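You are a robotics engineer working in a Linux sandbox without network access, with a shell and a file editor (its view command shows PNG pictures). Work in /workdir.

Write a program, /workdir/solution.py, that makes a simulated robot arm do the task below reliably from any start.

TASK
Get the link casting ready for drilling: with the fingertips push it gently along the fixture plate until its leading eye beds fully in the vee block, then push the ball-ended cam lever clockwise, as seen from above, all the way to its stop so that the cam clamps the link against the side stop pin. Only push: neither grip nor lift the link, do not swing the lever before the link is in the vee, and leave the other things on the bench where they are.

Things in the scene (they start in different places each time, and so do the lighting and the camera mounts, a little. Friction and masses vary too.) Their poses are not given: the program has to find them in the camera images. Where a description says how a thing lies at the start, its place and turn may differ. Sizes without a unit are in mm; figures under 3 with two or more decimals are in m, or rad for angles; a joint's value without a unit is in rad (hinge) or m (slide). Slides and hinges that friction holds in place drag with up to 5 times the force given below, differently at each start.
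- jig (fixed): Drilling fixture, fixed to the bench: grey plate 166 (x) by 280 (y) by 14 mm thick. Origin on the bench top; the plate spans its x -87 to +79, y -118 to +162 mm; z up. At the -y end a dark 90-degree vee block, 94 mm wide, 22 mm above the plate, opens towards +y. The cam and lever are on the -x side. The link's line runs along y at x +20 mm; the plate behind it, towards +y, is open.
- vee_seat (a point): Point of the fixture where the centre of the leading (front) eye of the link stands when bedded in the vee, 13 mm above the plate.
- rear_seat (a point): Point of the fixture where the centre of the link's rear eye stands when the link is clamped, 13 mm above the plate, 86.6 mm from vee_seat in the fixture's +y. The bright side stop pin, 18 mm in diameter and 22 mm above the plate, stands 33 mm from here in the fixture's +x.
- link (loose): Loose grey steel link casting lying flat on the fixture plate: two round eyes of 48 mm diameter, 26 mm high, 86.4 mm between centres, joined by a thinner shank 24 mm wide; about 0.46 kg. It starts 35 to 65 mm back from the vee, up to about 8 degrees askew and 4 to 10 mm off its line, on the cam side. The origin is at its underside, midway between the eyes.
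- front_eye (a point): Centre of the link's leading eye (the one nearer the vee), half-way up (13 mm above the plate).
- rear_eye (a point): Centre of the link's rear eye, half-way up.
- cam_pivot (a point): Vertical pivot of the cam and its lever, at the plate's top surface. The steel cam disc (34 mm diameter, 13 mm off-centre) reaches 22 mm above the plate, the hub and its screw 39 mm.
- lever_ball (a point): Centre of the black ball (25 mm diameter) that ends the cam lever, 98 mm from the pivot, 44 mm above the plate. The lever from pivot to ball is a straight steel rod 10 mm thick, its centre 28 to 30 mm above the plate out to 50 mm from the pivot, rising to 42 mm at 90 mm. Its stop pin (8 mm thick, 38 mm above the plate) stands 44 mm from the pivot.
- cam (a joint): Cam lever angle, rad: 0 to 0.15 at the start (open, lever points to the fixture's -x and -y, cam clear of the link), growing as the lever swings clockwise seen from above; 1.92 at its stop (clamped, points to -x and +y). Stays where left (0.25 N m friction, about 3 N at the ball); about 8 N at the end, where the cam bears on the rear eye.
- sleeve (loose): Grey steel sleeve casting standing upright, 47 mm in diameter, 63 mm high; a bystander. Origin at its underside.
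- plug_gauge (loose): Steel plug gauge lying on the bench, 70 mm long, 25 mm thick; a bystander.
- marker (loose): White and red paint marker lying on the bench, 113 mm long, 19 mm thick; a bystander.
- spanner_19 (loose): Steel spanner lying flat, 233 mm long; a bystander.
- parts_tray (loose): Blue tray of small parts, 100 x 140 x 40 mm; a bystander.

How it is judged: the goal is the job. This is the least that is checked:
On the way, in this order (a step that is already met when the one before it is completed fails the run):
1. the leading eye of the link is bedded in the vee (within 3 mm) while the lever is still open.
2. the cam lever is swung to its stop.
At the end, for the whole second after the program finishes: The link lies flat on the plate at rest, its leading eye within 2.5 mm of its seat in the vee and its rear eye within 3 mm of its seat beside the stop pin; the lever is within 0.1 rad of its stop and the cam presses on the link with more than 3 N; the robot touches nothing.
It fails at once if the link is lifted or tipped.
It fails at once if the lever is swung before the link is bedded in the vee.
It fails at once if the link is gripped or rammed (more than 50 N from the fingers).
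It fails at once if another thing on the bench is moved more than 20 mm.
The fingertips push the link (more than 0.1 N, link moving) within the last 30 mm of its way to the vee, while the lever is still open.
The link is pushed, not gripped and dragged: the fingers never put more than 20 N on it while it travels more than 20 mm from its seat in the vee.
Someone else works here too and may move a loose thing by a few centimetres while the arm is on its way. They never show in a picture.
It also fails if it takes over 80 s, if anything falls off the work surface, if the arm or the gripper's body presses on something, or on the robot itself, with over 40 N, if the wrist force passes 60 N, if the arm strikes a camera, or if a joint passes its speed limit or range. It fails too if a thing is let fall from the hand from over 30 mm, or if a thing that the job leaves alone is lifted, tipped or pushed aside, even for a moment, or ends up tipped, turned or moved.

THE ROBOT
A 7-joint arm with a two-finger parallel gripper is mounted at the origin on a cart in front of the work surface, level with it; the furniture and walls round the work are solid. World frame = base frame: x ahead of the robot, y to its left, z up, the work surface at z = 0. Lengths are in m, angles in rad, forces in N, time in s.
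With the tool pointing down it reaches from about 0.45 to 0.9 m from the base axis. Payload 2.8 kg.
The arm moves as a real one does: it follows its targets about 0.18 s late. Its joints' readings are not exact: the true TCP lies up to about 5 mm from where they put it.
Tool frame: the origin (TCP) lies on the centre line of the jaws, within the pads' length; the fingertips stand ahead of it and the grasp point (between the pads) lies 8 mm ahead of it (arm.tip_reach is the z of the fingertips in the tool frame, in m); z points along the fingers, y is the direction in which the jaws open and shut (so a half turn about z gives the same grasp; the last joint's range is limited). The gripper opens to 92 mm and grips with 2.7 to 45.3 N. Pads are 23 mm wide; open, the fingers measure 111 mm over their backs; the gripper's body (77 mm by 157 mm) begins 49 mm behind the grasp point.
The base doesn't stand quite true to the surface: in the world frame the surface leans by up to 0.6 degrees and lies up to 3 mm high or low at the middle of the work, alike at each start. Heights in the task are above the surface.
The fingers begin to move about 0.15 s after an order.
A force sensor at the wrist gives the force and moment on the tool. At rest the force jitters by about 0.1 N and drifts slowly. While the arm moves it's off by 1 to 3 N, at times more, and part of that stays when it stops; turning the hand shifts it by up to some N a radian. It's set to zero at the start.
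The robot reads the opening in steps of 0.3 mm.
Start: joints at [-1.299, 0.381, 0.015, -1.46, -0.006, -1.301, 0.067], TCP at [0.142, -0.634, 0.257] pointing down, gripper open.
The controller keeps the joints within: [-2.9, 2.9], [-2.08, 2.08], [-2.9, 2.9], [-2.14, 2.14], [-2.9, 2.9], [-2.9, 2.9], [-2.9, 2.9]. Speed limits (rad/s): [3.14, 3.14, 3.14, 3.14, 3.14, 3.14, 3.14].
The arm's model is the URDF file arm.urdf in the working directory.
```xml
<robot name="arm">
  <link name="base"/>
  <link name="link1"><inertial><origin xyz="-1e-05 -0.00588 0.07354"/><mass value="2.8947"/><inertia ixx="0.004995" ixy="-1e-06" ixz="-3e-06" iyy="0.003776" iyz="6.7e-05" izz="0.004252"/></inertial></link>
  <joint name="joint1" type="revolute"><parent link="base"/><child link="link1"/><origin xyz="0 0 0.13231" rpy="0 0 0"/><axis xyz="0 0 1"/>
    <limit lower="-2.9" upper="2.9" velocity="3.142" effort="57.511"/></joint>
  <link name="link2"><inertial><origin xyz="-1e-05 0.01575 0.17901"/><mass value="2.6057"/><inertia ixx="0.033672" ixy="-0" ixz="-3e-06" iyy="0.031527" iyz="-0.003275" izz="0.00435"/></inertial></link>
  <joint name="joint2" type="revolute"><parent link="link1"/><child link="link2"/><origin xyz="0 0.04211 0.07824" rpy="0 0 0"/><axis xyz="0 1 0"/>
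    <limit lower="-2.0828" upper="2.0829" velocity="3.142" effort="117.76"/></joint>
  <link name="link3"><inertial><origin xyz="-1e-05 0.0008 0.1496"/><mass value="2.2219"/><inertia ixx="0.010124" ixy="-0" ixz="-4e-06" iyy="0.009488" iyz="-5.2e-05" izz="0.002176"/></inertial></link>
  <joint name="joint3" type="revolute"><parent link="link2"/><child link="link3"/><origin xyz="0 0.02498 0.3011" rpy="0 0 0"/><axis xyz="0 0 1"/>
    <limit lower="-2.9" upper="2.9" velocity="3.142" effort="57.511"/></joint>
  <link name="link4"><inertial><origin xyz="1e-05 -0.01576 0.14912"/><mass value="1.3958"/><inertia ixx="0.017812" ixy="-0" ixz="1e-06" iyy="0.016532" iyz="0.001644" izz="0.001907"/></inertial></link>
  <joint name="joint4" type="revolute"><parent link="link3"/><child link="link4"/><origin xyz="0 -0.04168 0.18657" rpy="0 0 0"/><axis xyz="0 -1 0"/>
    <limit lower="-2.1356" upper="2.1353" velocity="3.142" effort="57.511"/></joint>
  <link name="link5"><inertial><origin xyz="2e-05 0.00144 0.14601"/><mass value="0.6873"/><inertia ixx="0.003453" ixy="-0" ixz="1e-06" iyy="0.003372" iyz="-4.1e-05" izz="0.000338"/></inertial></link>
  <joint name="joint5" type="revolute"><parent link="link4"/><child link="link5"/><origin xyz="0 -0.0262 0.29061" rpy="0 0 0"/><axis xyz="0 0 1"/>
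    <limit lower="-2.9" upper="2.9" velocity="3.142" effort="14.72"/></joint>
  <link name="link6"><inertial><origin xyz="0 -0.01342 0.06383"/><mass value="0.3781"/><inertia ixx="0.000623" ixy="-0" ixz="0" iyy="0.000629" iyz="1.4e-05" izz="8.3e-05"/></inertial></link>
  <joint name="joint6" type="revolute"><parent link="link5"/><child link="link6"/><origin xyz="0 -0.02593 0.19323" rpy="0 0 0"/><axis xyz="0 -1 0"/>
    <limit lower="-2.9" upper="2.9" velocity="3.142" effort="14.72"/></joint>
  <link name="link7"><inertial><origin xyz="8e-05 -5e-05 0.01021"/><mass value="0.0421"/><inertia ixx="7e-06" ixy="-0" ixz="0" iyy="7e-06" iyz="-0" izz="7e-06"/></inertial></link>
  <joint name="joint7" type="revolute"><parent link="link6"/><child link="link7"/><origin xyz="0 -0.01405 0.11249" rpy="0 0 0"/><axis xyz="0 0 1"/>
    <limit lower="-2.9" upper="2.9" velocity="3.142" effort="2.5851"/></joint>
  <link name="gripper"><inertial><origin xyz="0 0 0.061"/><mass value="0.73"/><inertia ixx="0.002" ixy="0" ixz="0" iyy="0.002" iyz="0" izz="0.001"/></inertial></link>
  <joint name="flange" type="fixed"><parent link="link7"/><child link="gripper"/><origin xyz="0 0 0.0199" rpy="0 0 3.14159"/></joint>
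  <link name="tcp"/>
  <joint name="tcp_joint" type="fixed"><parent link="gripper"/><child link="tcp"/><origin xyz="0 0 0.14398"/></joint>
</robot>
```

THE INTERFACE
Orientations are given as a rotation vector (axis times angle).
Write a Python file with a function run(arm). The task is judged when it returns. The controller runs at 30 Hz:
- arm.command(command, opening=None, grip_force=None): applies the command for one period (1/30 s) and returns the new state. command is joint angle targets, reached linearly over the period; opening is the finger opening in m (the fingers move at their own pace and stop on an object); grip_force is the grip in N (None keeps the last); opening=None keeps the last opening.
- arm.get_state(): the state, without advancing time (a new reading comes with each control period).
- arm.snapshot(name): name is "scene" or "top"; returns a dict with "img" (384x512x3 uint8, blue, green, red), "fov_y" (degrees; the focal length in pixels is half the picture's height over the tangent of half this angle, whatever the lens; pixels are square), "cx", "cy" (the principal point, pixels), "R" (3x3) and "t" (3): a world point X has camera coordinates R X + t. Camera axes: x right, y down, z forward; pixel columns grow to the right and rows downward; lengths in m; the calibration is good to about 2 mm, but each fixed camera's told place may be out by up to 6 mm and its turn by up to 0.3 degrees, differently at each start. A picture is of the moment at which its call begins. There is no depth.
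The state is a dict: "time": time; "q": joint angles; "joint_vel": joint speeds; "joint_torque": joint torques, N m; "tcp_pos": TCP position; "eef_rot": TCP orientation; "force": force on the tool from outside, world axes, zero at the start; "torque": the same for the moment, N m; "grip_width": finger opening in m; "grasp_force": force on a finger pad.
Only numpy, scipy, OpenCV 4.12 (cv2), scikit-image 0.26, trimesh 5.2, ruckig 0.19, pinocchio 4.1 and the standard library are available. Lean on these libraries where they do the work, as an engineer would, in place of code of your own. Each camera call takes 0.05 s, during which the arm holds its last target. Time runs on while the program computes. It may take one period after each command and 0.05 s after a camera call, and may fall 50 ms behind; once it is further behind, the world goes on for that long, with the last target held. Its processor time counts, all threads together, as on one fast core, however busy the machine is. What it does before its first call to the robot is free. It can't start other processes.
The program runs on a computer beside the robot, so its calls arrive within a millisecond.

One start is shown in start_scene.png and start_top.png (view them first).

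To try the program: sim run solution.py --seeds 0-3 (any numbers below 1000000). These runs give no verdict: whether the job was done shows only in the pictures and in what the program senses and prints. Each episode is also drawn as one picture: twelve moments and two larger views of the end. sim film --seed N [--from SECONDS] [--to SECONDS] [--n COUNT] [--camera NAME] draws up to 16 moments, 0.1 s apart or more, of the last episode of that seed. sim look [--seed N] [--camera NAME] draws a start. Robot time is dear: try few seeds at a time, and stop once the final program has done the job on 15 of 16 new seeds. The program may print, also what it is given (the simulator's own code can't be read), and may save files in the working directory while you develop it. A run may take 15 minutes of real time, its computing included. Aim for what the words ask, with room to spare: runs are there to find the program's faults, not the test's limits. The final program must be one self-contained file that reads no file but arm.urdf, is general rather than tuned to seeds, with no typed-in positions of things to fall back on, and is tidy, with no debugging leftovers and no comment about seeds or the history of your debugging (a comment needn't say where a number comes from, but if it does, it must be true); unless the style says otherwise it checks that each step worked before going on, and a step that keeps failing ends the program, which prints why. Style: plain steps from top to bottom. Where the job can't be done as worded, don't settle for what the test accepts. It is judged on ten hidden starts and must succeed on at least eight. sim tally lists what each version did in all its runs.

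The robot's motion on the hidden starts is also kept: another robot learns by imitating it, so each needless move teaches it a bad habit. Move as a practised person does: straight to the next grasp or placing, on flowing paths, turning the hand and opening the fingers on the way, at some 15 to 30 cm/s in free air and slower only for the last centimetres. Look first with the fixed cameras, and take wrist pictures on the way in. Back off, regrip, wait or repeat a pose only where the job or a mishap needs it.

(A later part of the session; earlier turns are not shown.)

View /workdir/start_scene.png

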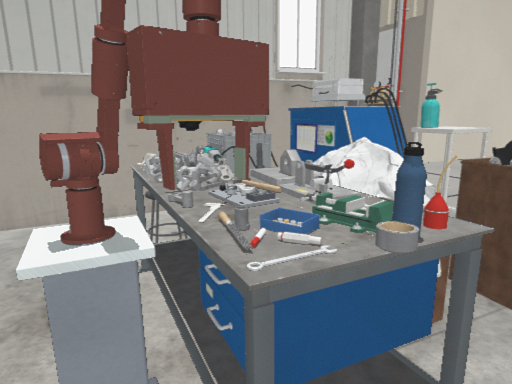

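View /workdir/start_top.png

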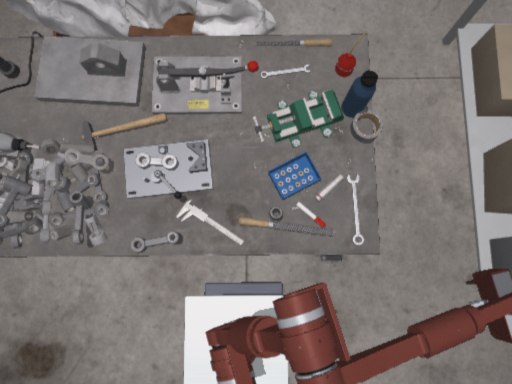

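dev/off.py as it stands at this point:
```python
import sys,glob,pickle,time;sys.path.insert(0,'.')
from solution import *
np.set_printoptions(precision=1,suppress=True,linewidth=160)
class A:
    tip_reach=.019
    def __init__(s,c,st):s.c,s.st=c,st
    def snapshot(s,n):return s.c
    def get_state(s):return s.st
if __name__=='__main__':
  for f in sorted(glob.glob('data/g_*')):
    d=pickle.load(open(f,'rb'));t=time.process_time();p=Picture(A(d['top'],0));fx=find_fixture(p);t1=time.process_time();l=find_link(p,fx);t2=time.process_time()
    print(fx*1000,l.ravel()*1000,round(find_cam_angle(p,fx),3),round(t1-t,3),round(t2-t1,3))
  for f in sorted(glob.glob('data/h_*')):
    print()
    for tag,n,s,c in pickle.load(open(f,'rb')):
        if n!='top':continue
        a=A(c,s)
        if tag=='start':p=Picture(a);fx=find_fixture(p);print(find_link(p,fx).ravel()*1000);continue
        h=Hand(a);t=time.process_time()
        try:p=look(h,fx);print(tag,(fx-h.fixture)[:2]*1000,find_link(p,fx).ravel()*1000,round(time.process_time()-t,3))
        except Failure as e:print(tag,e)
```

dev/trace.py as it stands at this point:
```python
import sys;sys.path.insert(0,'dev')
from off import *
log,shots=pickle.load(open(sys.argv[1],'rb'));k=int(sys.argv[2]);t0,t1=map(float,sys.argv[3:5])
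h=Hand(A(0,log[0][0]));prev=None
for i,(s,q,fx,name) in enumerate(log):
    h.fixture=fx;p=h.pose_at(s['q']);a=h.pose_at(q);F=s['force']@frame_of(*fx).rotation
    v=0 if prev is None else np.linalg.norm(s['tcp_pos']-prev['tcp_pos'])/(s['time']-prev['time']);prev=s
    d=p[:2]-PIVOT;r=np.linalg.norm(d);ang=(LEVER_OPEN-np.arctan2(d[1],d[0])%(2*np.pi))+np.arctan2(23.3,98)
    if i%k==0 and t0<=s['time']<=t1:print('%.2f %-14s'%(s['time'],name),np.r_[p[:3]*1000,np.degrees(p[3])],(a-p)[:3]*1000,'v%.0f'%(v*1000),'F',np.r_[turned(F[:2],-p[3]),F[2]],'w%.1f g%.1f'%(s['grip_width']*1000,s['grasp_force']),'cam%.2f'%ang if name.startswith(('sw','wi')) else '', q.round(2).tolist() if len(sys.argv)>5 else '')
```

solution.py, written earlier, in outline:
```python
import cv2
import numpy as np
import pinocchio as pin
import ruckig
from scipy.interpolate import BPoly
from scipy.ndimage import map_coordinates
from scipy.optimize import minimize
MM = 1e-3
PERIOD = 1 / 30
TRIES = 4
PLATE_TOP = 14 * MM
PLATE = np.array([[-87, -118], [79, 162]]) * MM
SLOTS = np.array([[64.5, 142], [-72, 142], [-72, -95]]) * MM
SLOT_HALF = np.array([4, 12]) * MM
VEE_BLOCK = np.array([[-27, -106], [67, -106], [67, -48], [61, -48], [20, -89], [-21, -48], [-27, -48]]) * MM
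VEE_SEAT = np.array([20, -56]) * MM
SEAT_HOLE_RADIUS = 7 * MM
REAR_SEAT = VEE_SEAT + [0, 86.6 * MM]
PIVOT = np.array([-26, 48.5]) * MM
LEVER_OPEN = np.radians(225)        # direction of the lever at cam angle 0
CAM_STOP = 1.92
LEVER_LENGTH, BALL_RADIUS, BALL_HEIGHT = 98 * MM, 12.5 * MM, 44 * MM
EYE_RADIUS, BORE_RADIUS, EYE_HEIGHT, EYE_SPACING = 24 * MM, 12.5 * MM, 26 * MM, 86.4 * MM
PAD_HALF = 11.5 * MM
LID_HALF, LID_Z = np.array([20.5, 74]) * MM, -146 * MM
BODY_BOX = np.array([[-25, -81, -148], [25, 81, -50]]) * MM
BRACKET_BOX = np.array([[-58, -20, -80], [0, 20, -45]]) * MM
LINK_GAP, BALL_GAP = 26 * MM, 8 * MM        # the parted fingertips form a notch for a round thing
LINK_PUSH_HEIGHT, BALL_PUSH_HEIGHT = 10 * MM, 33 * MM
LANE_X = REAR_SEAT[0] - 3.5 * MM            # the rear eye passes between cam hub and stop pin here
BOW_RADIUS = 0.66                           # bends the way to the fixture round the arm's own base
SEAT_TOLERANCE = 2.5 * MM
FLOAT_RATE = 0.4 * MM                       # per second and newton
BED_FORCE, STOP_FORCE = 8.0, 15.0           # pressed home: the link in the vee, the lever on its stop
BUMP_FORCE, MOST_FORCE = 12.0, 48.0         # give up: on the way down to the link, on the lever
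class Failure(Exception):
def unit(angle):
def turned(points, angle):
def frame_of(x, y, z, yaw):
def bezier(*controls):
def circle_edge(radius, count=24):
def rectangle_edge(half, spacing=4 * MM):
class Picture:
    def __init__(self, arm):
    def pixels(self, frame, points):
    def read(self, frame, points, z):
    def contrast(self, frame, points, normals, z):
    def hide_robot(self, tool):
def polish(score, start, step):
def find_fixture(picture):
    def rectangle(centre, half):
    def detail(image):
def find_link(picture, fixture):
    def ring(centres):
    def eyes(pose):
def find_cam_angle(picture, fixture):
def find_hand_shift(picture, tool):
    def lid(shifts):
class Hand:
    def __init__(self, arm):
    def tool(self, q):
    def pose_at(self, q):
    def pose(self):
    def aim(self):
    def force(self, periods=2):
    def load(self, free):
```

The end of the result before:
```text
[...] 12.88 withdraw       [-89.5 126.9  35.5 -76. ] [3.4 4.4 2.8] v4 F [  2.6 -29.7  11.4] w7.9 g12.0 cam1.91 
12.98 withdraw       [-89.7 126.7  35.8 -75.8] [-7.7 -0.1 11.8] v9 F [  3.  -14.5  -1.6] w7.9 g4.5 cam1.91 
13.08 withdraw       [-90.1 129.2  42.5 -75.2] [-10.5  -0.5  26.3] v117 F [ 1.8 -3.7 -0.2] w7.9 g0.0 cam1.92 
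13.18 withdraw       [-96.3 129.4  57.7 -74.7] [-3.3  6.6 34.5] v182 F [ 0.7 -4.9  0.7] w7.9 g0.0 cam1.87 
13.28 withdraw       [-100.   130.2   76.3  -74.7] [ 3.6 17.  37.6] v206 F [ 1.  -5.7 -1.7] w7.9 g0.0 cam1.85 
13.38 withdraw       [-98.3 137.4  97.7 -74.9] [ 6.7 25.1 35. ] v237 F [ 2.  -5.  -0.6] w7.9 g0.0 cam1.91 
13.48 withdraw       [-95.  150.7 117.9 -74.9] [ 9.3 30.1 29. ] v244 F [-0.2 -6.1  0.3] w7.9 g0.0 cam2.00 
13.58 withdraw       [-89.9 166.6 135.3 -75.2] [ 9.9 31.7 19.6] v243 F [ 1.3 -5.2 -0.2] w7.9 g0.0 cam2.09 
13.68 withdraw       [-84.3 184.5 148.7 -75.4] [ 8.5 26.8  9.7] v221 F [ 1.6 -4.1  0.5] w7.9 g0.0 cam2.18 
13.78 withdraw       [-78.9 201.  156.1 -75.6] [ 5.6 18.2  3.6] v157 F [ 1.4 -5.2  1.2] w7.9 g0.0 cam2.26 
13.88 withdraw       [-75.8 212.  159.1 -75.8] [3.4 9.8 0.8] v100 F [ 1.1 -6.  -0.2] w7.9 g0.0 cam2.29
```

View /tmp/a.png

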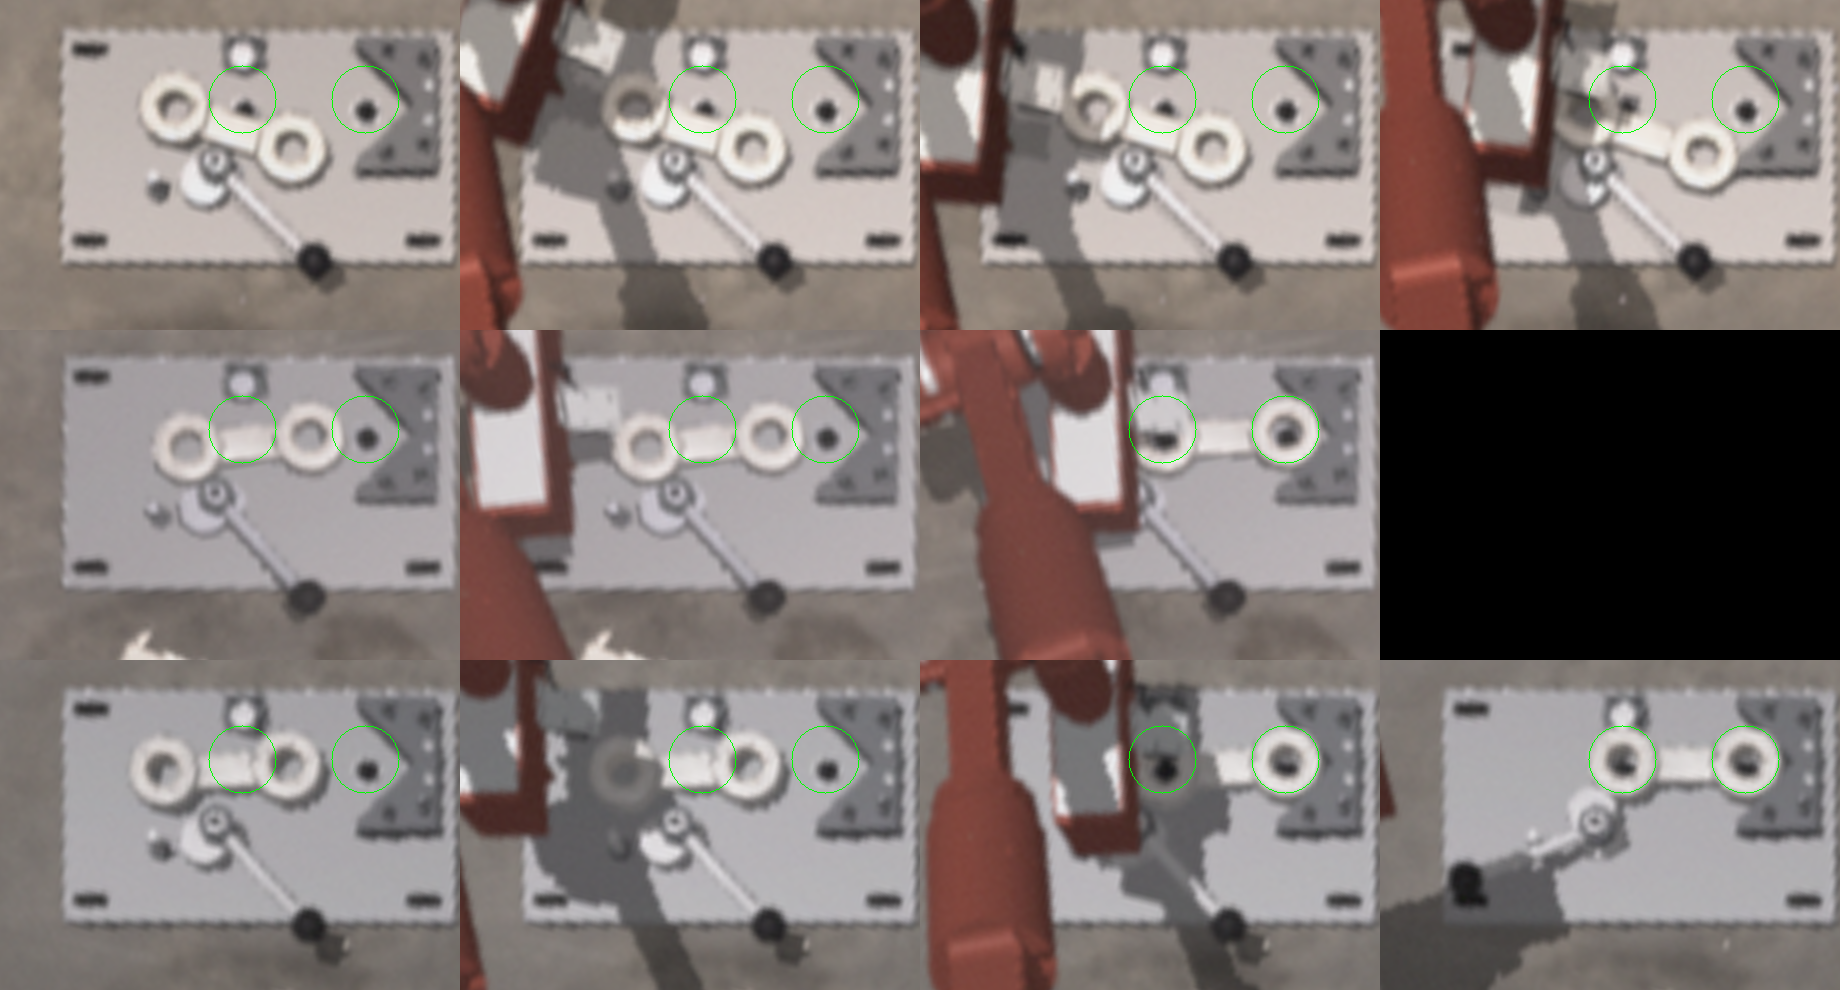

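```bash
cd /workdir; mkdir -p data/looks; time (for s in $(seq 11 70); do f=$(sim look --seed $s --camera top | sed 's/picture: //'); mv $f data/looks/$s.png; done); cat > dev/survey.py <<'E'
import sys;sys.path.insert(0,'dev')
from off import *
import solution as S
sc=[];op=S.polish
def pol(*a):
    r=op(*a);sc.append(round(float(r[1]),2));return r
S.polish=pol
c=pickle.load(open(sorted(glob.glob('data/g_*'))[2],'rb'))['top']
for s in range(11,71):
    c['img']=cv2.imread(f'data/looks/{s}.png');sc.clear()
    try:
        p=Picture(A(c,0));fx=find_fixture(p);l=find_link(p,fx)
        print(s,fx[:2]*1000,'%.0f'%np.degrees(fx[3]),l.ravel()*1000,'skew %.1f'%np.degrees(skew_of(*l)),sc,'%.2f'%find_cam_angle(p,fx))
    except Failure as e:print(s,e)
E
python3 dev/survey.py; python3 dev/trace.py data/r_1799216039022546787.pkl 2 5 7.5; python3 -c "
import pickle;print(pickle.load(open('data/r_1799216025017212579.pkl','rb'))[0][-1][2])"
```

```text
11 [523.9  -0.4] -15 [ 7.9  8.3 16.5 94.3] skew -5.7 [0.14, 0.34] 0.13
12 [563.6 160.2] -12 [  7.4 -14.6  16.   71.4] skew -5.8 [0.15, 0.28] 0.12
13 [567.8  68.1] -6 [-9.4  0.5 28.3 78.3] skew -25.8 [0.14, 0.26] 0.15
14 [559.6 109.2] 10 [16.9 -4.5 12.4 81.8] skew 3.0 [0.09, 0.25] 0.05
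15 [552.1  53.6] -17 [-5.8  1.4 18.1 84.5] skew -16.1 [0.15, 0.28] 0.07
16 [570.9 118.1] -5 [ 4.3 -9.2  9.5 77. ] skew -3.4 [0.13, 0.32] 0.00
17 [583.1 115.6] -2 [20.3  4.8 35.1 89.9] skew -9.8 [0.13, 0.3] 0.16
18 [549.5  23.4] -16 [15.7 -5.  14.  81.4] skew 1.2 [0.1, 0.26] 0.05
19 [561.   47.9] -12 [11.8 -0.4 11.  86. ] skew 0.5 [0.09, 0.25] 0.04
20 [607.   88.2] 1 [ 17.1 -19.2   7.2  66.6] skew 6.6 [0.1, 0.31] 0.09
21 [519.2  31.3] -14 [ 8.7  3.3 31.9 86.5] skew -15.6 [0.13, 0.3] 0.13
22 [563.4  88.7] 3 [15.4  8.2  7.8 94.2] skew 5.1 [0.12, 0.32] -0.00
23 [590.9  74. ] -14 [10.   4.6 16.6 90.8] skew -4.4 [0.1, 0.33] 0.08
24 [580.7 111.6] -1 [ 7.7 -2.6 17.2 83.2] skew -6.3 [0.18, 0.36] 0.13
25 [625.3  51.7] -6 [ 13.3 -15.7   7.7  70.5] skew 3.7 [0.1, 0.33] -0.00
26 [596.4  89.4] 6 [10.1 -4.2 17.9 81.8] skew -5.2 [0.1, 0.28] 0.07
27 [601.1 114.6] -7 [11.   1.8 17.8 87.9] skew -4.5 [0.11, 0.32] 0.03
28 [569.6 178.4] -9 [ 15.9 -10.3   6.2  75.5] skew 6.4 [0.17, 0.33] 0.08
29 [559.4  85.7] -7 [ 10.3  17.7   7.9 104.1] skew 1.6 [0.1, 0.27] -0.00
30 [570.1  88. ] 1 [ 9.3  6.2 17.8 92.2] skew -5.6 [0.11, 0.31] 0.07
31 [561.7 134.3] 3 [  9.5 -19.7  17.2  66.4] skew -5.1 [0.18, 0.35] 0.13
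32 [578.   66.9] -6 [-2.1 -7.5 15.3 77.1] skew -11.6 [0.14, 0.31] 0.12
33 [557.3  65.5] -7 [  9.7 -19.1  21.2  66.5] skew -7.7 [0.12, 0.35] 0.04
34 [579.2 147.4] 5 [ 5.4 13.2 13.6 99.2] skew -5.4 [0.14, 0.3] 0.09
35 [605.  186.4] 12 [ 15.1 -20.6   7.4  65.5] skew 5.1 [0.12, 0.28] 0.11
36 [560.   61.6] -6 [ 26.7 -12.6  13.3  72.8] skew 8.9 [0.12, 0.32] 0.03
37 [553.5 180.3] 4 [13.5  4.3 17.  90.6] skew -2.3 [0.16, 0.33] 0.01
38 [582.6 108.8] -3 [ -1.2 -18.8  15.   66.1] skew -10.8 [0.13, 0.32] 0.06
39 [574.1  55. ] -5 [10.1  3.6 16.2 89.8] skew -4.0 [0.13, 0.3] 0.14
40 [556.2  47.7] -22 [13.2  7.6 16.5 94. ] skew -2.2 [0.16, 0.3] 0.09
41 [580.6  65.7] 8 [ 8.5  4.9 10.2 91.3] skew -1.2 [0.12, 0.25] 0.03
42 [570. 180.] 0 [14.5  8.7  7.9 94.9] skew 4.4 [0.16, 0.34] -0.00
43 [594.4 167.3] 10 [-8.3  3.6 25.3 83.2] skew -22.9 [0.13, 0.3] 0.06
44 [602.1 141.2] 13 [ 4.7  4.8 29.8 87.5] skew -16.9 [0.12, 0.34] 0.10
45 [558.5 227.8] 9 [14.6  3.2 12.6 89.6] skew 1.3 [0.14, 0.33] 0.05
46 [584.3 160. ] 3 [16.6  5.8 38.2 89.5] skew -14.5 [0.13, 0.32] 0.07
47 [572.7  21.3] -10 [21.   0.9 10.8 86.7] skew 6.8 [0.14, 0.3] 0.09
48 [565.6 103.5] 6 [-0.9  6.9 24.3 89.5] skew -17.0 [0.14, 0.32] 0.10
49 [572.5 194.6] 1 [ 19.1 -20.6   8.5  65.2] skew 7.1 [0.11, 0.29] 0.06
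50 [599.9  36. ] 12 [10.8 14.6 32.  98.4] skew -14.2 [0.13, 0.32] 0.05
51 [599.5  59.3] -10 [ 17.7 -14.7  12.3  71.6] skew 3.6 [0.13, 0.33] 0.04
52 [559.3 158.2] -14 [ 7.7  9.2 19.5 94.8] skew -7.9 [0.09, 0.29] 0.03
53 [603.7   6.7] 11 [ 4.1 10.6  2.9 97. ] skew 0.8 [0.12, 0.3] 0.16
54 [603.6  65.5] 1 [ 4.9 -5.7 13.3 80.3] skew -5.6 [0.12, 0.27] 0.14
55 [572.4 104.1] -0 [ 11.6  16.4  22.9 102.1] skew -7.6 [0.16, 0.36] 0.01
56 [602.   79.5] 7 [12.8  1.2  8.3 87.5] skew 2.9 [0.12, 0.32] 0.08
57 [564.7 137. ] -10 [ 10.8  17.7  20.4 103.6] skew -6.4 [0.12, 0.31] 0.03
58 [581.4 146.6] -10 [-17.5  -9.3  18.2  69.4] skew -24.4 [0.09, 0.25] 0.06
59 [538.4 139.5] -3 [ 16.3 -16.7   6.7  69.1] skew 6.4 [0.14, 0.26] -0.00
60 [567.9  42.7] 13 [21.3 -2.8 10.2 82.9] skew 7.4 [0.12, 0.31] 0.06
61 [593.8 190.5] 6 [15.   2.2 31.  87.2] skew -10.7 [0.17, 0.32] 0.03
62 [563.5  54.1] -7 [18.1  7.2  9.8 93.2] skew 5.5 [0.13, 0.34] 0.11
63 [550.6 152.1] -1 [-2.4 -4.6 17.9 79.4] skew -13.6 [0.1, 0.29] 0.06
64 [530.  28.] -6 [16.   8.8  1.7 94. ] skew 9.5 [0.18, 0.26] 0.02
65 [561.6  70. ] -8 [10.1 -3.  20.2 82.8] skew -6.7 [0.12, 0.32] 0.02
66 [597.8 112.6] 3 [11.   3.9 12.3 90.3] skew -0.9 [0.11, 0.31] 0.06
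67 [576.6  36.1] -7 [ 1.5 -9.3 13.5 76.2] skew -8.0 [0.12, 0.34] 0.02
68 [558.7 143.8] 2 [-1.1  1.2 26.2 83.2] skew -18.4 [0.11, 0.33] 0.08
69 [575.3 208.8] 6 [-1.8  1.2 33.6 79.9] skew -24.2 [0.1, 0.27] -0.01
70 [597.5 233.4] 11 [ 4.8  0.2 30.2 82.8] skew -17.1 [0.08, 0.29] 0.08
5.00 push_link      [ 24.  117.6  12.8 -10.6] [-1.6 -9.9 -2.8] v71 F [-2.3  0.6 -0.4] w26.1 g0.0  
5.07 push_link      [ 23.  113.8  10.6 -10.6] [-1.  -8.8 -0.6] v66 F [-2.3  1.1 -0.3] w26.1 g0.0  
5.13 push_link      [ 22.1 110.2   8.8 -10.6] [-0.6 -7.9  1.2] v58 F [-2.9  0.7  0.1] w26.1 g0.0  
5.20 push_link      [ 21.4 107.    8.  -10.6] [ 0.1 -7.4  2. ] v48 F [-2.8  0.8  0.2] w26.1 g0.0  
5.27 push_link      [ 21.  104.1   8.2 -10.6] [ 0.4 -7.2  1.8] v43 F [-2.4  0.3 -0.5] w26.1 g0.0  
5.33 push_link      [ 21.  101.3   8.6 -10.5] [ 0.2 -7.1  1.4] v42 F [-2.   0.3 -0.5] w26.1 g0.0  
5.40 push_link      [ 21.7  99.2   8.9 -10.2] [-0.7 -7.6  1.1] v31 F [-1.6  1.8 -0.9] w26.1 g0.6  
5.47 push_link      [21.3 96.5  9.1 -9.9] [-0.7 -7.6  0.9] v44 F [-2.4  1.4 -1.2] w26.1 g0.5  
5.53 push_link      [20.9 93.8  9.3 -9.2] [-0.8 -7.5  0.7] v41 F [-2.9  1.8 -0.3] w26.1 g0.5  
5.60 push_link      [20.6 91.   9.5 -8.4] [-1.  -7.5  0.5] v42 F [-2.3  1.6 -0.7] w26.1 g0.5  
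5.67 push_link      [20.3 88.3  9.7 -7.5] [-1.3 -7.4  0.3] v41 F [-2.9  1.4 -0.9] w26.1 g0.4  
5.73 push_link      [19.8 85.6  9.8 -6.5] [-1.4 -7.3  0.2] v41 F [-2.   0.5 -1. ] w26.1 g0.4  
5.80 push_link      [19.3 82.9  9.8 -5.3] [-1.6 -7.2  0.2] v41 F [-2.5  1.6 -1.4] w26.1 g0.4  
5.87 push_link      [18.6 80.3  9.8 -4.2] [-1.7 -7.2  0.2] v41 F [-2.   2.4 -1.1] w26.1 g0.4  
5.93 push_link      [18.1 78.1  9.9 -2.9] [-1.9 -7.5  0.1] v31 F [-2.6  3.2 -0.8] w26.1 g0.8  
6.00 push_link      [17.3 75.4  9.9 -1.6] [-1.7 -7.   0.1] v43 F [-2.   2.4 -1. ] w26.1 g0.6  
6.07 push_link      [16.6 72.8  9.8 -0.3] [-1.3 -5.6  0.2] v39 F [-1.7  1.8 -1.4] w26.1 g0.6  
6.13 push_link      [15.9 70.6  9.8  0.7] [-0.7 -4.4  0.2] v32 F [-2.   2.5 -1.6] w26.1 g0.6  
6.20 push_link      [15.5 69.   9.8  1.5] [-0.3 -3.7  0.2] v25 F [-2.5  2.8 -2.1] w26.1 g0.6  
6.27 push_link      [15.3 67.6  9.8  1.9] [-0.1 -3.3  0.2] v20 F [-2.1  2.4 -1.3] w26.1 g0.6  
6.33 push_link      [15.2 66.4  9.8  2.1] [ 0.  -3.2  0.2] v17 F [-2.7  2.4 -1.5] w26.1 g0.6  
6.40 push_link      [15.1 65.3  9.9  2.2] [ 0.1 -3.1  0.1] v16 F [-2.8  2.5 -1.7] w26.1 g0.6  
6.47 push_link      [15.1 64.3  9.9  2.3] [ 0.1 -3.   0.1] v15 F [-2.4  2.5 -1.6] w26.1 g0.6  
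6.53 push_link      [15.2 63.3  9.9  2.3] [ 0.1 -3.   0.1] v15 F [-2.   3.1 -1.5] w26.1 g0.6  
6.60 push_link      [15.3 62.4 10.   2.4] [-0.  -3.1  0. ] v13 F [-2.3  3.2 -1.8] w26.1 g0.8  
6.67 push_link      [15.3 61.5 10.   2.6] [-0.1 -3.2 -0. ] v14 F [-2.2  3.7 -1.2] w26.1 g0.9  
6.73 push_link      [15.4 60.6 10.1  2.5] [-0.2 -3.3 -0.1] v13 F [-2.1  3.2 -1.6] w26.1 g1.0  
6.80 push_link      [15.4 60.2 10.1  2.5] [-0.1 -4.  -0.1] v1 F [-2.   5.3 -1.8] w26.1 g1.8  
6.87 push_link      [15.3 60.1 10.1  2.5] [-0.1 -4.8 -0.1] v2 F [-1.8  6.8 -1.9] w26.1 g2.5  
6.93 push_link      [15.3 60.  10.1  2.6] [-0.1 -5.7 -0.1] v2 F [-1.5  8.  -2. ] w26.1 g3.1  
7.00 push_link      [15.3 59.9 10.1  2.6] [-0.1 -6.6 -0.1] v1 F [-1.8  9.3 -2.3] w26.1 g3.6  
7.07 bed_link       [15.3 59.9 10.1  2.7] [-0.  -7.1 -0.1] v1 F [-1.3 10.  -2.5] w26.1 g3.8  
7.13 bed_link       [15.2 59.8 10.1  2.7] [-0.  -6.4 -0.1] v1 F [-1.2 10.5 -2.7] w26.1 g4.0  
7.20 bed_link       [15.2 59.8 10.1  2.8] [-0.  -4.2 -0.1] v0 F [-1.2 10.1 -2.6] w26.1 g4.0  
7.27 bed_link       [15.2 59.8 10.2  2.8] [-0.1 -0.5 -0.1] v1 F [-1.3 10.1 -2.7] w26.1 g4.0  
7.33 bed_link       [15.1 60.  10.1  2.7] [-0.1  3.4 -0. ] v4 F [-1.2  7.2 -2.6] w26.1 g3.0  
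7.40 bed_link       [14.8 60.4 10.2  2.6] [ 0.2  6.5 -0.1] v10 F [-1.6  3.5 -2. ] w26.1 g1.4  
[ 0.55022136  0.02668848  0.014      -0.17664386]

real	4m44.598s
user	0m3.000s
sys	0m0.969s
```

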